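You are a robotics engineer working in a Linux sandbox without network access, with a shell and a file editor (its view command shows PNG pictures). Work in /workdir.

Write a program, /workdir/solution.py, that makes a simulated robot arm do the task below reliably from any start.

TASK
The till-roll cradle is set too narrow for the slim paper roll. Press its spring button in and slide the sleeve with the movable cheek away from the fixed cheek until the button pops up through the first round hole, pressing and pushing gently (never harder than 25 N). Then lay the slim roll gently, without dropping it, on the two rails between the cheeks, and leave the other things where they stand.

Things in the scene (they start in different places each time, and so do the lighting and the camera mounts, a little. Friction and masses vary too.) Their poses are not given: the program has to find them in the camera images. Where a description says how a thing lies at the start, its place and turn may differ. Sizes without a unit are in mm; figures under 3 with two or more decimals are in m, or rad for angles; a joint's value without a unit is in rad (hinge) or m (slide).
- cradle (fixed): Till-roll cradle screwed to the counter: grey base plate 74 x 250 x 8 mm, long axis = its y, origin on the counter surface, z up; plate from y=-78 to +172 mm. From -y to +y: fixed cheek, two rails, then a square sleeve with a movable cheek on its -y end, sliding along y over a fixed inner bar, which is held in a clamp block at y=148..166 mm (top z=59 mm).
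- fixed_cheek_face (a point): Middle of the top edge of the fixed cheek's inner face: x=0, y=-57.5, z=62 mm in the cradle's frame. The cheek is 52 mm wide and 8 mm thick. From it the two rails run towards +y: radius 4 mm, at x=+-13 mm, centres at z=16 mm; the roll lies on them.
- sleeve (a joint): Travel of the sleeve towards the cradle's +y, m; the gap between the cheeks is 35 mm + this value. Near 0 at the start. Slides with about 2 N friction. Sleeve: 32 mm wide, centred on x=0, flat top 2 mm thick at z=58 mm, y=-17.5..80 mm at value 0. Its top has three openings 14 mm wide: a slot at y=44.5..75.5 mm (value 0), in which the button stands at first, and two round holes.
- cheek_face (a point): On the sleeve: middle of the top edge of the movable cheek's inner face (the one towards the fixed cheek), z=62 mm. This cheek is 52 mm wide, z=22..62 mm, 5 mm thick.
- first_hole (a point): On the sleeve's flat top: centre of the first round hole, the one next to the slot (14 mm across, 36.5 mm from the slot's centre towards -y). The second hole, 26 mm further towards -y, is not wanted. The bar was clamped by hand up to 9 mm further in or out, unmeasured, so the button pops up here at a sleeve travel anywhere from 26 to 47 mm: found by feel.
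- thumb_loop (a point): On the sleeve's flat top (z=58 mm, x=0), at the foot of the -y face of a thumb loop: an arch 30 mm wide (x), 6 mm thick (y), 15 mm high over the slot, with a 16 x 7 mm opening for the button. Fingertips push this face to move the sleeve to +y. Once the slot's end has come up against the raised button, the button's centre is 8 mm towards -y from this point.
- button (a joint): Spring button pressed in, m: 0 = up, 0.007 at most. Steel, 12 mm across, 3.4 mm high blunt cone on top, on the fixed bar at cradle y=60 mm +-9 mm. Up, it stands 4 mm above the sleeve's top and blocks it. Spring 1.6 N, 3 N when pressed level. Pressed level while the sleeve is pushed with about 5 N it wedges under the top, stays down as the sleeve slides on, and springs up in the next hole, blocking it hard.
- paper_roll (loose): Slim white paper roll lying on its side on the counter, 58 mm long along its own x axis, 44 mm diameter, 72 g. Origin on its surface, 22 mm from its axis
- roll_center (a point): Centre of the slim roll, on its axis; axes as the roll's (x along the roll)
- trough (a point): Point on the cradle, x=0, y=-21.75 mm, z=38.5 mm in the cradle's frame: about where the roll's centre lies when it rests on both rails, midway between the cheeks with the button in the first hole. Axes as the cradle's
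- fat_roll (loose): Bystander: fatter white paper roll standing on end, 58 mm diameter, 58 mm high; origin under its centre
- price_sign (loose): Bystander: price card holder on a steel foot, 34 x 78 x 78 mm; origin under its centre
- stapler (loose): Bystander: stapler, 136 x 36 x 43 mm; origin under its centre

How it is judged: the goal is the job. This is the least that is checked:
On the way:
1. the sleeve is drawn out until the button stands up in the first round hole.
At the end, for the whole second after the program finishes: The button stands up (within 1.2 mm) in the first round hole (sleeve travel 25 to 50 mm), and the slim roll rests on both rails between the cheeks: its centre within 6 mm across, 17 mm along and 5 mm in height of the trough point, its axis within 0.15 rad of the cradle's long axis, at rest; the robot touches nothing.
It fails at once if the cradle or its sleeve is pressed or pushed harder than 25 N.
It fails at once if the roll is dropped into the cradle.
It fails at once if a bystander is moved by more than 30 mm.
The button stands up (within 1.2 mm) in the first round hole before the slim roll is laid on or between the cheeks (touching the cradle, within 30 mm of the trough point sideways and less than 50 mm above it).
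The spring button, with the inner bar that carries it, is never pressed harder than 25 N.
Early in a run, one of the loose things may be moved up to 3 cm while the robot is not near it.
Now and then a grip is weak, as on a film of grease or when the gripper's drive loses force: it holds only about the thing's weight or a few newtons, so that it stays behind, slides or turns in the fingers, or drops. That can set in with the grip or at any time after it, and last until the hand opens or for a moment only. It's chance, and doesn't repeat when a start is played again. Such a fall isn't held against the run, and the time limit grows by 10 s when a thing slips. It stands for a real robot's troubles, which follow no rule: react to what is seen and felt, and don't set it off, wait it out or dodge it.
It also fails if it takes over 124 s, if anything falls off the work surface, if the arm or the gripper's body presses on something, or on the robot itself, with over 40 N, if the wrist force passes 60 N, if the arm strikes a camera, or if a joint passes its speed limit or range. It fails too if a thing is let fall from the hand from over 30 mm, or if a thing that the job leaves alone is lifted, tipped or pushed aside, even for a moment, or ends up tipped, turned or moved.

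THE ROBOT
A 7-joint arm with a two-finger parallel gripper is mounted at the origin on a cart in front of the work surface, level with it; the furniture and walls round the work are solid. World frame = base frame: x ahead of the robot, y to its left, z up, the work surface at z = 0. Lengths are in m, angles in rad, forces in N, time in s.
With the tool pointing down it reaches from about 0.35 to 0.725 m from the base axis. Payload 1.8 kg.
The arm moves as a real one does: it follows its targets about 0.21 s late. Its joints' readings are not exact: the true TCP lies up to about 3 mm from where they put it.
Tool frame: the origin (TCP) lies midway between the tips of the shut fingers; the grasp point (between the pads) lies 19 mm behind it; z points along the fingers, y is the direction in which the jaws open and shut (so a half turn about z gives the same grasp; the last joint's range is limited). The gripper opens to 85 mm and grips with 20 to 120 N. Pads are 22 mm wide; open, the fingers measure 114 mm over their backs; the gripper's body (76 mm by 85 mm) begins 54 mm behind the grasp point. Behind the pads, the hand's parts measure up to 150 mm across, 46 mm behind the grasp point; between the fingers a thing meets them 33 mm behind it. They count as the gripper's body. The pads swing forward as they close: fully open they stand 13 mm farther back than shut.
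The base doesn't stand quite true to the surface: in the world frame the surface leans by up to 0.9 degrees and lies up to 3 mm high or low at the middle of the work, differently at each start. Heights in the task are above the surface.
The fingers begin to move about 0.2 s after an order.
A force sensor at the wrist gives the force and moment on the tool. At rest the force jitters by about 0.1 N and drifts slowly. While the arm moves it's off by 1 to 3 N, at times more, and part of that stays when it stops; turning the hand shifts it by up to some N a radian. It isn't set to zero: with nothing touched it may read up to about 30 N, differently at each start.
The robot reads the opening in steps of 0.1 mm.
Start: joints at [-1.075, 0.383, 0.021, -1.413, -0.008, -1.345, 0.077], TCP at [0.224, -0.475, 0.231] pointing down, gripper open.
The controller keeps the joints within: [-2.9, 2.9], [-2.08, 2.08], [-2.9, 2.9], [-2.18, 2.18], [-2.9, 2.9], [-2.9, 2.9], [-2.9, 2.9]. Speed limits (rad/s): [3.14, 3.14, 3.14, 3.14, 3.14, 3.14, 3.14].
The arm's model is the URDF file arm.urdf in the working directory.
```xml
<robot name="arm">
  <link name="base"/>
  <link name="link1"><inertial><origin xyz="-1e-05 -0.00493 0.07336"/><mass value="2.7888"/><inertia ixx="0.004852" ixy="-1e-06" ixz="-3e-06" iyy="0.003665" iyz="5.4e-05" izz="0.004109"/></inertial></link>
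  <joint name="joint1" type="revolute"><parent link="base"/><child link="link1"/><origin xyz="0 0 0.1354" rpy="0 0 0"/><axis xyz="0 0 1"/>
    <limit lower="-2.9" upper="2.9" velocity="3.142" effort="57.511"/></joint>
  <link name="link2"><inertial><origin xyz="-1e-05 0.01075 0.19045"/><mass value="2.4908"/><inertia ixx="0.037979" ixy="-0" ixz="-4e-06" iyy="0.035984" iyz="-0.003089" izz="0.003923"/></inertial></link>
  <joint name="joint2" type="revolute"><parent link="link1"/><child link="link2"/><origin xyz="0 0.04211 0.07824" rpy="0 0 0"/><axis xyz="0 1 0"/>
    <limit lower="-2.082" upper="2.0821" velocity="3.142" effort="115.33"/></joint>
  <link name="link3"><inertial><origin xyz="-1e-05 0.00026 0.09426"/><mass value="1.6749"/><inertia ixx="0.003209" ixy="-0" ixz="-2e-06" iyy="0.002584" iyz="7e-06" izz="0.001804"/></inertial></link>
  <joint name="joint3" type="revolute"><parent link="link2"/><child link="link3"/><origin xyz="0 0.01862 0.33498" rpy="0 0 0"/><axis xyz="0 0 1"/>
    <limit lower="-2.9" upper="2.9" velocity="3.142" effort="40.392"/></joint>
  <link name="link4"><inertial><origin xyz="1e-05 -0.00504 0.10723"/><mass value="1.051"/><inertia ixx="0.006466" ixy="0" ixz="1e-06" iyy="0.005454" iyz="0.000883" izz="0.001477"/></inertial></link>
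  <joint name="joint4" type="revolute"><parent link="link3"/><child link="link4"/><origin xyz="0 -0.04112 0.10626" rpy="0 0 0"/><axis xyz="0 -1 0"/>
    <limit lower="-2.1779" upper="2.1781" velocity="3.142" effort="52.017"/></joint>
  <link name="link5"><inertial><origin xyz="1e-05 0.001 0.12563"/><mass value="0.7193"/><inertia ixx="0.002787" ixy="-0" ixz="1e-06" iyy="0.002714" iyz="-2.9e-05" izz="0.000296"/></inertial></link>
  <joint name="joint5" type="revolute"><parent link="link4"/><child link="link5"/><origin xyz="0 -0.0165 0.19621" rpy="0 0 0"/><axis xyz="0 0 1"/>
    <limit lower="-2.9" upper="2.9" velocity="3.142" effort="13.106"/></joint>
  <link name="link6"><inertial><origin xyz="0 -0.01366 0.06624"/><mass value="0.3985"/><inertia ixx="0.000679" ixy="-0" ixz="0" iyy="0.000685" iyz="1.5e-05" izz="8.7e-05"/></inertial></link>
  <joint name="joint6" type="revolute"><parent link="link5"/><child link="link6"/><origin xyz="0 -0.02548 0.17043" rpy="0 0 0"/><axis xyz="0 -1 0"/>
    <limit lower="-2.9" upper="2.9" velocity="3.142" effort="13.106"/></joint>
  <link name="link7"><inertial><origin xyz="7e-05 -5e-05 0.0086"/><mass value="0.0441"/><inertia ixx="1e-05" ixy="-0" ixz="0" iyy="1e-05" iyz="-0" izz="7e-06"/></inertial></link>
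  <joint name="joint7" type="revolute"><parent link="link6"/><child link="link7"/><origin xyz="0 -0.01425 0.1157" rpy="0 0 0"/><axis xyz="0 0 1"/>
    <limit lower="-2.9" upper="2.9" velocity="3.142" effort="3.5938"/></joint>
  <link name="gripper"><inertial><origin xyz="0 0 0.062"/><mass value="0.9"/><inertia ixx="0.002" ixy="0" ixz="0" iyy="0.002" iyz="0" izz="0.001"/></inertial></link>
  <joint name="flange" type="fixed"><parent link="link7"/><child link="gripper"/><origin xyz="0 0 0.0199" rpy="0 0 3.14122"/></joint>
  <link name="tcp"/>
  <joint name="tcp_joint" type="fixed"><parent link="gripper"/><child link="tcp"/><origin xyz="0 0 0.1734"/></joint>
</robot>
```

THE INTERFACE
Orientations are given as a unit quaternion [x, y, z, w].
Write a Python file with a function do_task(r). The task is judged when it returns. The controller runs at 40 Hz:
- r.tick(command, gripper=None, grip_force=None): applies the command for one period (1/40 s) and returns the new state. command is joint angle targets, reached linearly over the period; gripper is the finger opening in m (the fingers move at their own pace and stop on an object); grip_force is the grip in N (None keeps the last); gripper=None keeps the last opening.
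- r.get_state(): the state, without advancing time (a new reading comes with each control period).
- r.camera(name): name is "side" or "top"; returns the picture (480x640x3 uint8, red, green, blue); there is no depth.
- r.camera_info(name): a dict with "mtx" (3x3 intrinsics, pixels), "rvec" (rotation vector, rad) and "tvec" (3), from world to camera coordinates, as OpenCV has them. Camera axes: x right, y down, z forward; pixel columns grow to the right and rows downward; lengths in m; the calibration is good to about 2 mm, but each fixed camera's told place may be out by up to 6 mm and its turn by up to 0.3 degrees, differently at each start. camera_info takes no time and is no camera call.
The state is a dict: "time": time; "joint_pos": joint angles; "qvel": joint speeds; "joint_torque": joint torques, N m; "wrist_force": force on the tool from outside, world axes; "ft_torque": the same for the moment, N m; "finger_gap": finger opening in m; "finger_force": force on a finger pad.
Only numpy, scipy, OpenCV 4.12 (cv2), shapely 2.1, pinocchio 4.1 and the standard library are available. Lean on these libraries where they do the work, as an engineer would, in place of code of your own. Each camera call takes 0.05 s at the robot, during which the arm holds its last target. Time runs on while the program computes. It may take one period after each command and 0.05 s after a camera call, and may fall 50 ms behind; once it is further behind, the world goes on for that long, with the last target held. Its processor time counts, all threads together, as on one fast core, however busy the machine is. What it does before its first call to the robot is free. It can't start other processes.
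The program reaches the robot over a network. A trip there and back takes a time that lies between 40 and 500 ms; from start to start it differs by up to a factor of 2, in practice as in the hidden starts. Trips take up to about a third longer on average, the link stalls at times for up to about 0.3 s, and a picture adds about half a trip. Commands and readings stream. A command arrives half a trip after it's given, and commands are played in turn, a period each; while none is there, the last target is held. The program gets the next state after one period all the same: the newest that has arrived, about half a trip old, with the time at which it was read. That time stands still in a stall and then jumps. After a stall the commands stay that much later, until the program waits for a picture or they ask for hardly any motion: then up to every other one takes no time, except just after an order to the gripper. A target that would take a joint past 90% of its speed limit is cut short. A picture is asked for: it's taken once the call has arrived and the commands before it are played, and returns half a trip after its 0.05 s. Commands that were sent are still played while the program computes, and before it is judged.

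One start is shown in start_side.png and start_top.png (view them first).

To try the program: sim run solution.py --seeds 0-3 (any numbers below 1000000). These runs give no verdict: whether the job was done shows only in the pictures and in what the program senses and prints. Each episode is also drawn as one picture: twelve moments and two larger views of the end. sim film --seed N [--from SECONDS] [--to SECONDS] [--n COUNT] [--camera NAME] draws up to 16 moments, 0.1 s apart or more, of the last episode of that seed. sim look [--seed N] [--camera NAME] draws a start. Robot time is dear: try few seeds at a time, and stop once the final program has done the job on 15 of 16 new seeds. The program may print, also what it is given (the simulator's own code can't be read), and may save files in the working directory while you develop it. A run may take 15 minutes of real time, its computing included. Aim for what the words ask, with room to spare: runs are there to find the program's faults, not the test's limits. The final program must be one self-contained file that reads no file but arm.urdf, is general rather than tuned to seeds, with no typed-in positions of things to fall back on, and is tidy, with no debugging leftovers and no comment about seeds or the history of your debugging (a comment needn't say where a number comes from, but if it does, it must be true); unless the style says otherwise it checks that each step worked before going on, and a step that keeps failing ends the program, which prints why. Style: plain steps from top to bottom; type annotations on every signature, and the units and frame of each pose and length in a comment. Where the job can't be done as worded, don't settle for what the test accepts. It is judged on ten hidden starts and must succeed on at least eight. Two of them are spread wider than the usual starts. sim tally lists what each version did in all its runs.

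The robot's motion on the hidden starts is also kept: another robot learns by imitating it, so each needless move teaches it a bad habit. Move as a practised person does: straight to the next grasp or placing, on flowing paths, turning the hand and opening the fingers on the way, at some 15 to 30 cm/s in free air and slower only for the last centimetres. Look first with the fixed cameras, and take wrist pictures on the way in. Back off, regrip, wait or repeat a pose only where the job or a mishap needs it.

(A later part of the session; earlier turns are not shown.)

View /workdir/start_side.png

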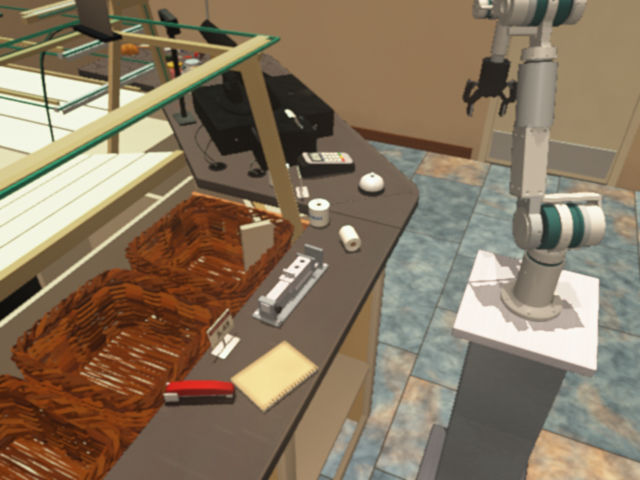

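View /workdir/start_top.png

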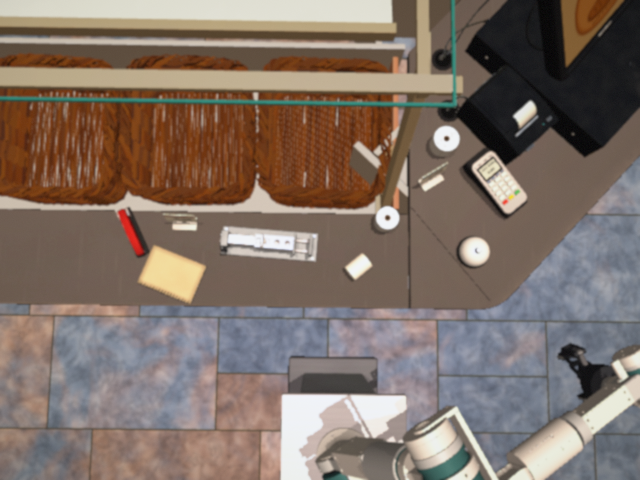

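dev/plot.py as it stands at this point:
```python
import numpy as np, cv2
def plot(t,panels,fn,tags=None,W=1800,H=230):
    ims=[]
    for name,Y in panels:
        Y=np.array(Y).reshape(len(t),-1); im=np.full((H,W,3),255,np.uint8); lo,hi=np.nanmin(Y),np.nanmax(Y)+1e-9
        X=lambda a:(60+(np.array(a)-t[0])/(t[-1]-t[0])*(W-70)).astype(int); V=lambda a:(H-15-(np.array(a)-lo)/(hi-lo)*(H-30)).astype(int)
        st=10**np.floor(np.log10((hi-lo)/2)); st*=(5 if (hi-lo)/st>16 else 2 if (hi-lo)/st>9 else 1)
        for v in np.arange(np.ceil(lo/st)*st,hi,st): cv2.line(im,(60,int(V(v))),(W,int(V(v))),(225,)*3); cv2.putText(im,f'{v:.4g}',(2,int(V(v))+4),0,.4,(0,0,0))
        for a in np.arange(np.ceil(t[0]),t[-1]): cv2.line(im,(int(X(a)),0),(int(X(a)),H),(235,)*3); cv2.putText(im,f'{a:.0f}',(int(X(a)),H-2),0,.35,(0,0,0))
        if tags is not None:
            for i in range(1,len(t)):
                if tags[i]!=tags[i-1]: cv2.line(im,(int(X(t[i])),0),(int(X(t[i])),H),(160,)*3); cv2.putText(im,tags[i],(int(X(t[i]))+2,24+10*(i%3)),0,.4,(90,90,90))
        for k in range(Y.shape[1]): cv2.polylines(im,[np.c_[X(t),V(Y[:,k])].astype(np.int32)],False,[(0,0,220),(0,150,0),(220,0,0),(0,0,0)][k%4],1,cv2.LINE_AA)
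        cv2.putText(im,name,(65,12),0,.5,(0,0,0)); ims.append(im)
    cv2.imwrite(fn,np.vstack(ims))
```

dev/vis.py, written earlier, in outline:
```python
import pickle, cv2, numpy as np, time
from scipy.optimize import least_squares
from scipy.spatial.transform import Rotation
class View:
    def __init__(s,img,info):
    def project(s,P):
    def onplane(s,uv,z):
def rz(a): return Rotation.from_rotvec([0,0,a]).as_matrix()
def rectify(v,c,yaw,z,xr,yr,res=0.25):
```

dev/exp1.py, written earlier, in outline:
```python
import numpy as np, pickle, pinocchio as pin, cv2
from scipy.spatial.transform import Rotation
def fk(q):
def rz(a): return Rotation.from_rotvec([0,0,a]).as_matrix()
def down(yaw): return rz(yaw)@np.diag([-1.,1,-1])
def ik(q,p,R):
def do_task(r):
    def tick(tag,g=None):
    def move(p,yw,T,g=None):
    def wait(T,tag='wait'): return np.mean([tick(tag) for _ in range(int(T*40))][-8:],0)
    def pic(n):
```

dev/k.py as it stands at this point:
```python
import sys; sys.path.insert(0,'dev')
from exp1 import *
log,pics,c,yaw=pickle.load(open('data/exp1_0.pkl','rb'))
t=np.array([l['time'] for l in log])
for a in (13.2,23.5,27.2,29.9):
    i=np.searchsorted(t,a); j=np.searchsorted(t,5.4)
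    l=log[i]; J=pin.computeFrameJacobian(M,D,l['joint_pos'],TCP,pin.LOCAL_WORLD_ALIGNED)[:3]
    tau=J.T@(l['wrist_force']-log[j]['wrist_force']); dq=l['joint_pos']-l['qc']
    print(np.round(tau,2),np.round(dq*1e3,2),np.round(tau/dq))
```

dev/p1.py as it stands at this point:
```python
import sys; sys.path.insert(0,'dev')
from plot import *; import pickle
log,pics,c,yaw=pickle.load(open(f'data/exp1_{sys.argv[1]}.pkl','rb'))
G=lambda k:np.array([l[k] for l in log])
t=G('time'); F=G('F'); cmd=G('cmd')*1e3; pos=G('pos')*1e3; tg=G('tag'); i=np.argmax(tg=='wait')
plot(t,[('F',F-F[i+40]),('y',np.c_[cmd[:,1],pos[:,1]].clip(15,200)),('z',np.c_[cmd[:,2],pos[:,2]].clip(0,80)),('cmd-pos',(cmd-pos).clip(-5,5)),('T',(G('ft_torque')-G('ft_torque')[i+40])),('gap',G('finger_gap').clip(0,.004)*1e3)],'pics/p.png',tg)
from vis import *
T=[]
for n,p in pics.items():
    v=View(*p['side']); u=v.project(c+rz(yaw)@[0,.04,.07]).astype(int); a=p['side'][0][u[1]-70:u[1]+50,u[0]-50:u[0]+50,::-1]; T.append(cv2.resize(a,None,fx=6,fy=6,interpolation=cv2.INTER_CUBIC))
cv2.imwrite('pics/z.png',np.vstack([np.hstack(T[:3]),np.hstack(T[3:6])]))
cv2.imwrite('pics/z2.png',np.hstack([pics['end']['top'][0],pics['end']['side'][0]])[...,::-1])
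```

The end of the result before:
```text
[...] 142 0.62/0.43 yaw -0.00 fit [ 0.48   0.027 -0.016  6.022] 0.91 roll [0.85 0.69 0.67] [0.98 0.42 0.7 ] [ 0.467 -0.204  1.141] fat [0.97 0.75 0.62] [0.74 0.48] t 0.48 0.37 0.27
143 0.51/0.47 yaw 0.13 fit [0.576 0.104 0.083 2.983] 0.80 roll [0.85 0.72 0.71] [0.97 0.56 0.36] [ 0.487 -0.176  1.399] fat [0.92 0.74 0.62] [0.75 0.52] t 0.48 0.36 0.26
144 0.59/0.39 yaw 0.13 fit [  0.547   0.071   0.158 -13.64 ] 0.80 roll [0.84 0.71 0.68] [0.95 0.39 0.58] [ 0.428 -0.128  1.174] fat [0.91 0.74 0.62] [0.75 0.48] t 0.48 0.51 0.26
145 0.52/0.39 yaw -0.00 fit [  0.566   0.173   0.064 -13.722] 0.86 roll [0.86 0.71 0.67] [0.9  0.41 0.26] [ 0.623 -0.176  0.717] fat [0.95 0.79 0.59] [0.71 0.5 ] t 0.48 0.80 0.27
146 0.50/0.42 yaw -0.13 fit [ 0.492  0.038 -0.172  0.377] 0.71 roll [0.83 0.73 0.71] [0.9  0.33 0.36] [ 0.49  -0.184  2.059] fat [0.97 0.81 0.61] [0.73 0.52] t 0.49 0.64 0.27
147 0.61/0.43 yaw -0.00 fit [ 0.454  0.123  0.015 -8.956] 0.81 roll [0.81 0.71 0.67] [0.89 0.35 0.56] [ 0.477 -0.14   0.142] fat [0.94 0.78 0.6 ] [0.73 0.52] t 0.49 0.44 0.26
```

```bash
cd /workdir; cat > dev/mk3.py <<'E'
import sys
src=open('dev/exp1.py').read()
head=src[:src.index("    try:\n")].replace('SEED=0',f'SEED={sys.argv[1]}')
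roll={0:(0.414,-0.247,1.684),2:(0.524,-0.087,1.287),4:(0.448,-0.201,1.026),11:(0.485,-0.217,1.747),7:(0.598,-0.268,2.425)}[int(sys.argv[1])]
body=f'''    ROLL={roll}
'''+'''    G={}
    def guard(d,v,lead,stop,T,tag):
        d=np.array(d,float); p0=S['p'].copy(); s=0; l0=Rc.T@(p0-c)
        for _ in range(int(T*40)):
            s=max(s,min(s+v/40,(log[-1]['pos']-l0)@d+lead)); S['p']=p0+Rc@d*s
            if stop(tick(tag)): return log[-1]['pos']
        raise RuntimeError(tag)
    def L(*a): return c+Rc@np.array(a)
    try:
        yw=yaw+np.pi/2
        move(L(0,.03,.16),yw,3.,0.0); move(L(0,.03,.082),yw,.8)
        F0=wait(1.); pic('hover')
        move(L(0,.02,.082),yw,.5,.062); move(L(0,.02,.046),yw,.8); F0=wait(1)
        a=guard([1,0,0],.02,.005,lambda F:F[0]-F0[0]<-3,8,'xa'); move(L(a[0]-.024,.02,.046),yw,.6); wait(.5)
        b=guard([-1,0,0],.02,.005,lambda F:F[0]-F0[0]>3,8,'xb'); X=(a[0]+b[0])/2; G['X']=X; print('x',a[0],b[0],X)
        move(L(X,.02,.046),yw,.5); move(L(X,.03,.08),yw,.8); wait(.4); move(L(X,.033,.0675),yw,.8,0.); F0=wait(.8); pic('pre')
        a=guard([0,1,0],.02,.010,lambda F:F[1]-F0[1]<-5.5,8,'push'); print('stop',a)
        move(L(X,a[1]-.0005,.0675),yw,.3)
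        b=guard([0,0,-1],.02,.0024,lambda F:F[2]-F0[2]>5.5,8,'press'); print('press',b); G['Z']=b[2]
        move(L(X,a[1]-.0005,b[2]-.0012),yw,.2)
        e=guard([0,1,0],.016,.012,lambda F:F[1]-F0[1]<-9,8,'slide'); wait(.5); e=log[-1]['pos']; print('end',e,e[1]-a[1]); G['stop']=a[1]; G['end']=e[1]
        move(L(X,e[1]-.001,b[2]+.0005),yw,.4); move(L(X,e[1]-.005,b[2]+.04),yw,.7); wait(.5); pic('up')
        i=[k for k,l in enumerate(log) if l['tag']=='push' and l['F'][1]-F0[1]<-1.2][0]; Y=log[i]['pos'][1]-.0475; G['Y']=Y; print('Y',Y)
        off=L(X,Y,b[2]-.058)-np.r_[x[:2],0]; print('top off',off)
        p=np.r_[ROLL[:2],0]+off; ry=ROLL[2]
        move(p+[0,0,.11],ry,2,.058); move(p+[0,0,.010],ry,1.2); wait(.2); move(S['p'],ry,.8,0.); move(p+[0,0,.11],ry,.8)
        mid=(e[1]+.011-.081+Y-.0575)/2
        move(L(X,mid,b[2]-.058+.082),yw,2); F0=wait(1); pic('carry')
        move(L(X,mid,b[2]-.058+.033),yw,2.5)
        f=guard([0,0,-1],.02,.002,lambda F:F[2]-F0[2]>3,8,'lay'); print('lay',f[2]-b[2]+.058); wait(.6); pic('laid')
        move(S['p'],yw,.8,.058); move(S['p']+[0,0,.08],yw,1); wait(.6); pic('done')
    finally:
        pickle.dump((log,pics,c,yaw,G),open(f'/workdir/data/exp3_{SEED}.pkl','wb'))
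'''
open('dev/exp3.py','w').write(head+body)
E
python dev/mk3.py 0; sim run dev/exp3.py --seeds 0
cat > dev/p3.py <<'E'
import sys; sys.path.insert(0,'dev')
from plot import *; import pickle
log,pics,c,yaw,_=pickle.load(open(f'data/exp3_{sys.argv[1]}.pkl','rb'))
G=lambda k:np.array([l[k] for l in log])
t=G('time'); F=G('F'); cmd=G('cmd')*1e3; pos=G('pos')*1e3; tg=G('tag'); i=np.argmax(tg=='wait')
plot(t,[('F',F-F[i+35]),('y',np.c_[cmd[:,1],pos[:,1]].clip(15,200)),('z',np.c_[cmd[:,2],pos[:,2]].clip(0,80)),('cmd-pos',(cmd-pos).clip(-5,12)),('T',(G('ft_torque')-G('ft_torque')[i+35])),('gap',np.c_[G('finger_gap')*1e3,G('finger_force')])],'pics/p.png',tg)
from vis import *
T=[]
for n,p in pics.items():
    v=View(*p['side']); u=v.project(c+rz(yaw)@[0,.0,.07]).astype(int); a=p['side'][0][u[1]-70:u[1]+50,u[0]-50:u[0]+50,::-1]; T.append(cv2.resize(a,None,fx=6,fy=6,interpolation=cv2.INTER_CUBIC))
T+=[T[0]*0]*6
cv2.imwrite('pics/z.png',np.vstack([np.hstack(T[:3]),np.hstack(T[3:6])]))
E
python dev/p3.py 0
```

View /workdir/pics/p.png

View /workdir/pics/z.png

```text
seed 0: stopped at 30.07 s: the program stopped with an error, or used up its computing time (30.07 s)
  peaks (forces smoothed over 0.04 s; joint_speed as a share of its limit): {'wrist_N': 17.08, 'joint_speed': 0.43}
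  printed:
    Traceback (most recent call last):
      File "/workdir/dev/exp3.py", line 57, in do_task
        e=guard([0,1,0],.016,.012,lambda F:F[1]-F0[1]<-9,8,'slide'); wait(.5); e=log[-1]['pos']; print('end',e,e[1]-a[1]); G['stop']=a[1]; G['end']=e[1]
      File "/workdir/dev/exp3.py", line 43, in guard
        raise RuntimeError(tag)
    RuntimeError: slide
    {'q': array([-1.07192978e+00,  3.83312759e-01,  2.61215540e-02, -1.41367792e+00,
           -1.31445450e-03, -1.34463105e+00,  7.52856279e-02]), 'p': array([ 0.229437  , -0.47233773,  0.23079032]), 'yaw': np.float64(2.019268561554274)} [[ 4.33593440e-01 -9.01078250e-01  7.39703601e-03]
     [-9.01108447e-01 -4.33573801e-01  4.16244478e-03]
     [-5.43527445e-04 -8.47034038e-03 -9.99963978e-01]]
    x 0.014604675889123819 -0.015440766300567451 -0.000418045205721816
    stop [0.00031997 0.04517361 0.06761331]
    press [-0.00076174  0.0451961   0.06044718]
seed 0 drawn, picture: /workdir/pics/film_17_0.png
1 run
```

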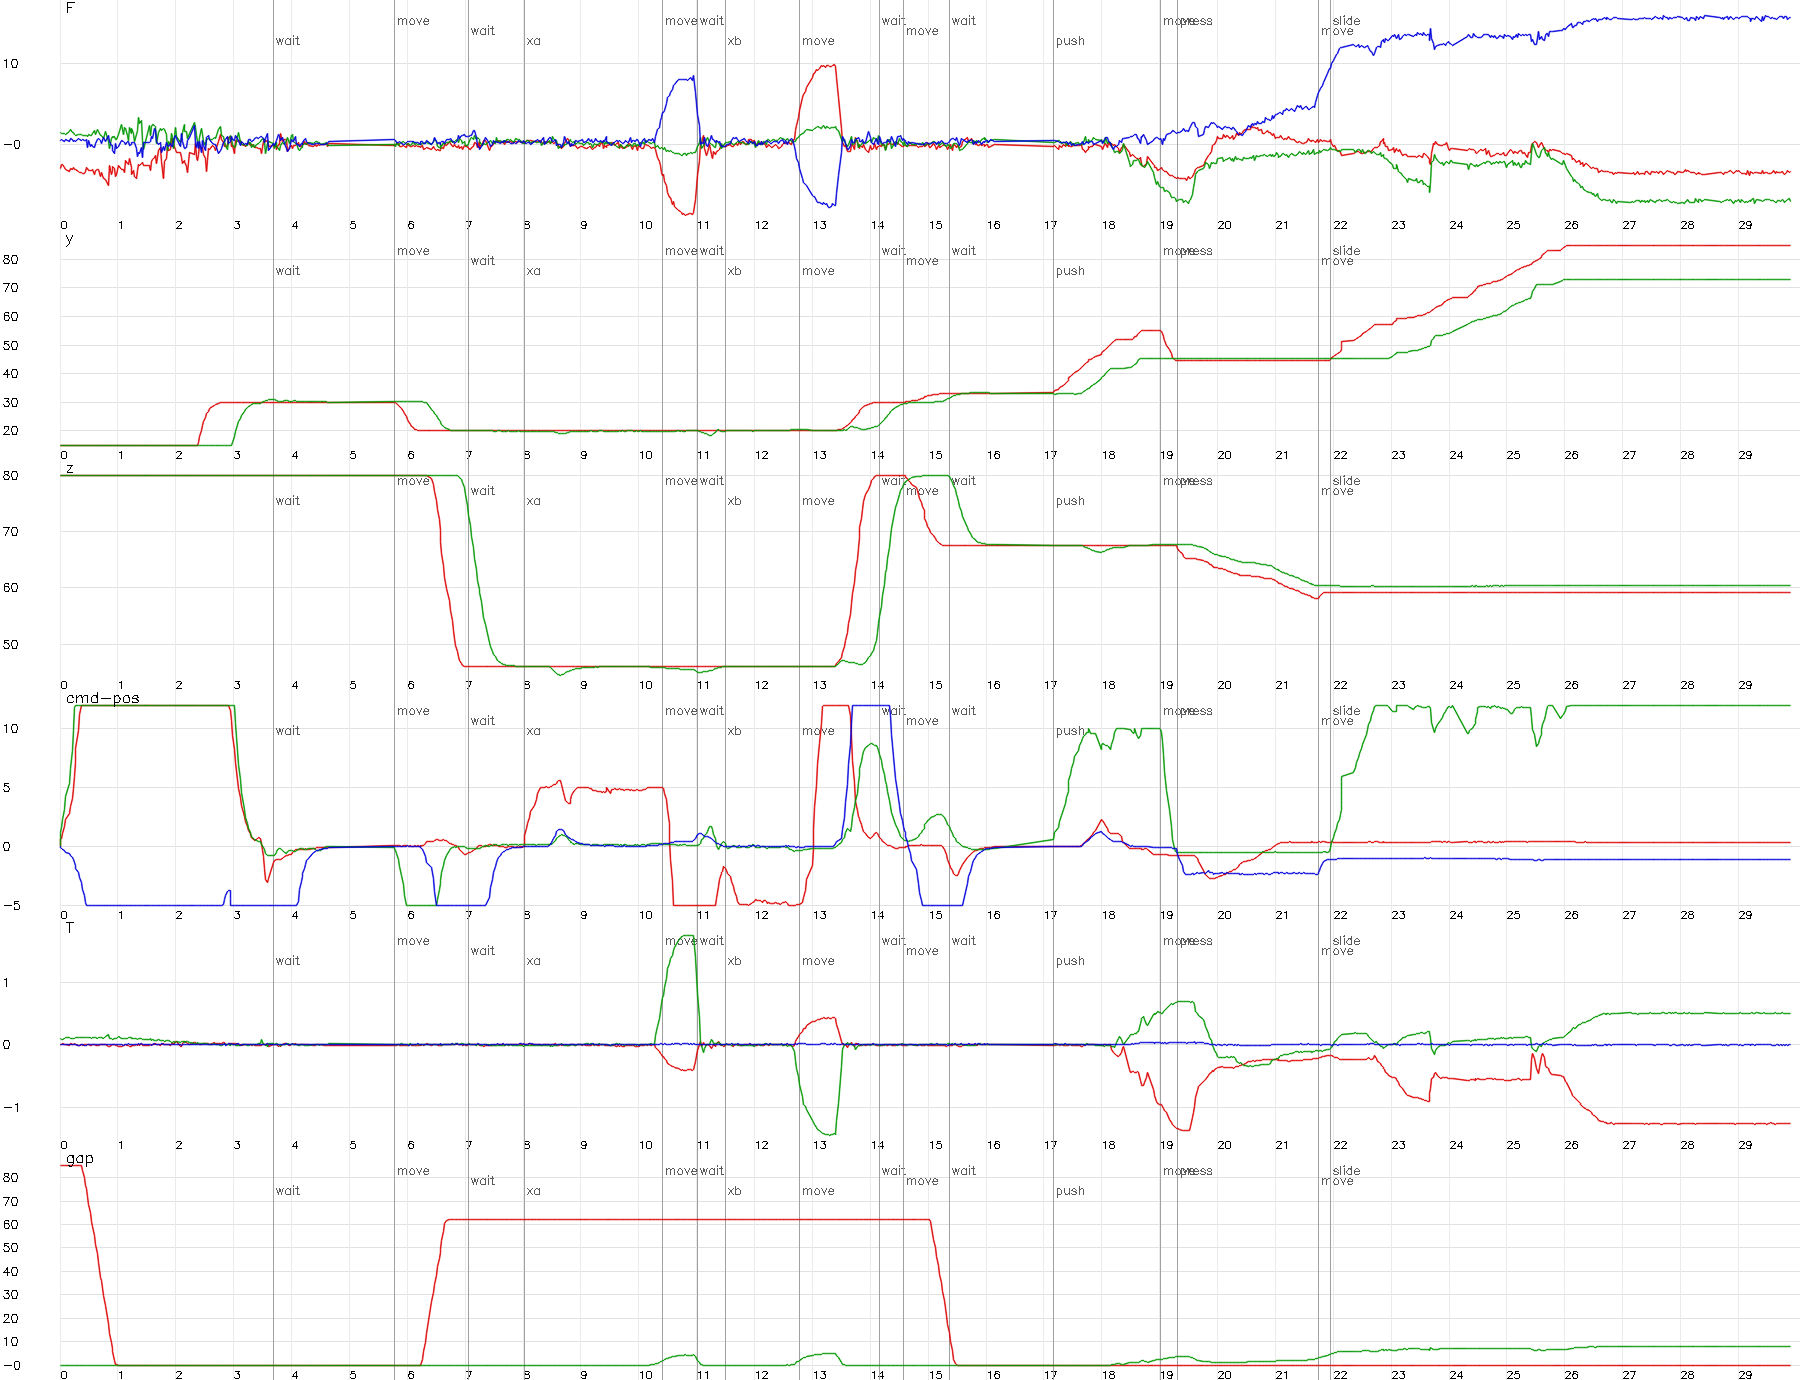

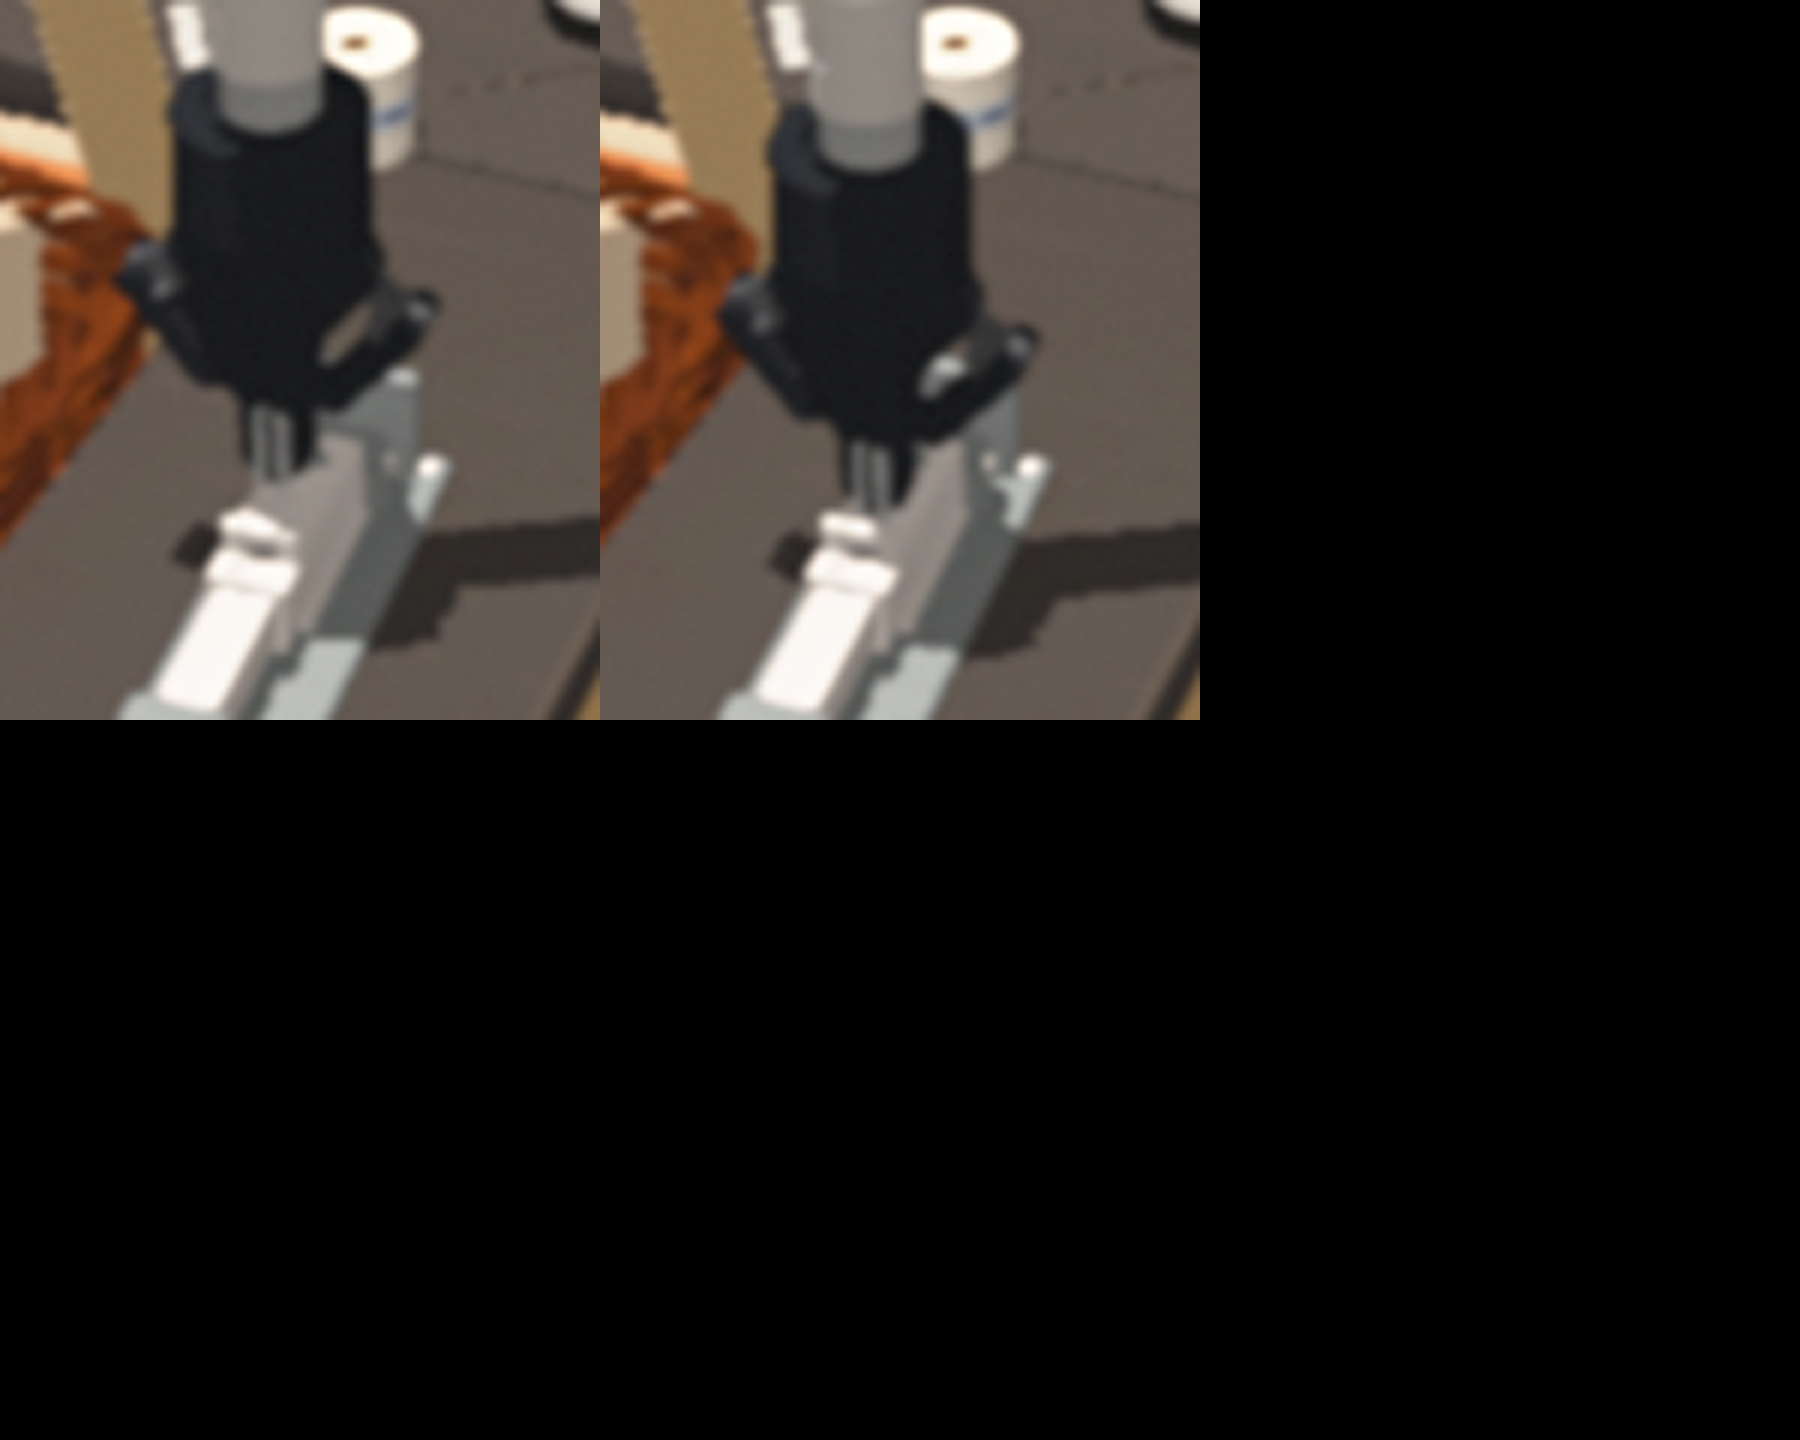

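```bash
cd /workdir; cat > dev/k.py <<'E'
import sys; sys.path.insert(0,'dev')
from exp1 import *; from plot import *
log=pickle.load(open('data/exp3_0.pkl','rb'))[0]; log=[l for l in log if l['time']>7]
t=np.array([l['time'] for l in log]); F0=log[np.searchsorted(t,15.95)]['wrist_force']
ext=np.array([pin.computeFrameJacobian(M,D,l['joint_pos'],TCP,pin.LOCAL_WORLD_ALIGNED)[:3].T@(l['wrist_force']-F0) for l in log])
tau=np.array([l['joint_torque']-pin.computeGeneralizedGravity(M,D,l['joint_pos']) for l in log]); tau-=tau[np.searchsorted(t,15.95)]
q=np.array([l['joint_pos'] for l in log]); qc=np.array([l['qc'] for l in log]); 
qc=np.stack([np.interp(t-.55,t,qc[:,j]) for j in range(7)],1)
K=[1200,1200,1000,1200,90,150]
plot(t,[(f'j{j+1} -ext tau K*e',np.c_[-ext[:,j],tau[:,j],(K[j]*(qc-q)[:,j]).clip(-8,8)]) for j in range(6)],'pics/p.png',[l['tag'] for l in log])
E
python dev/k.py
```

View /workdir/pics/p.png

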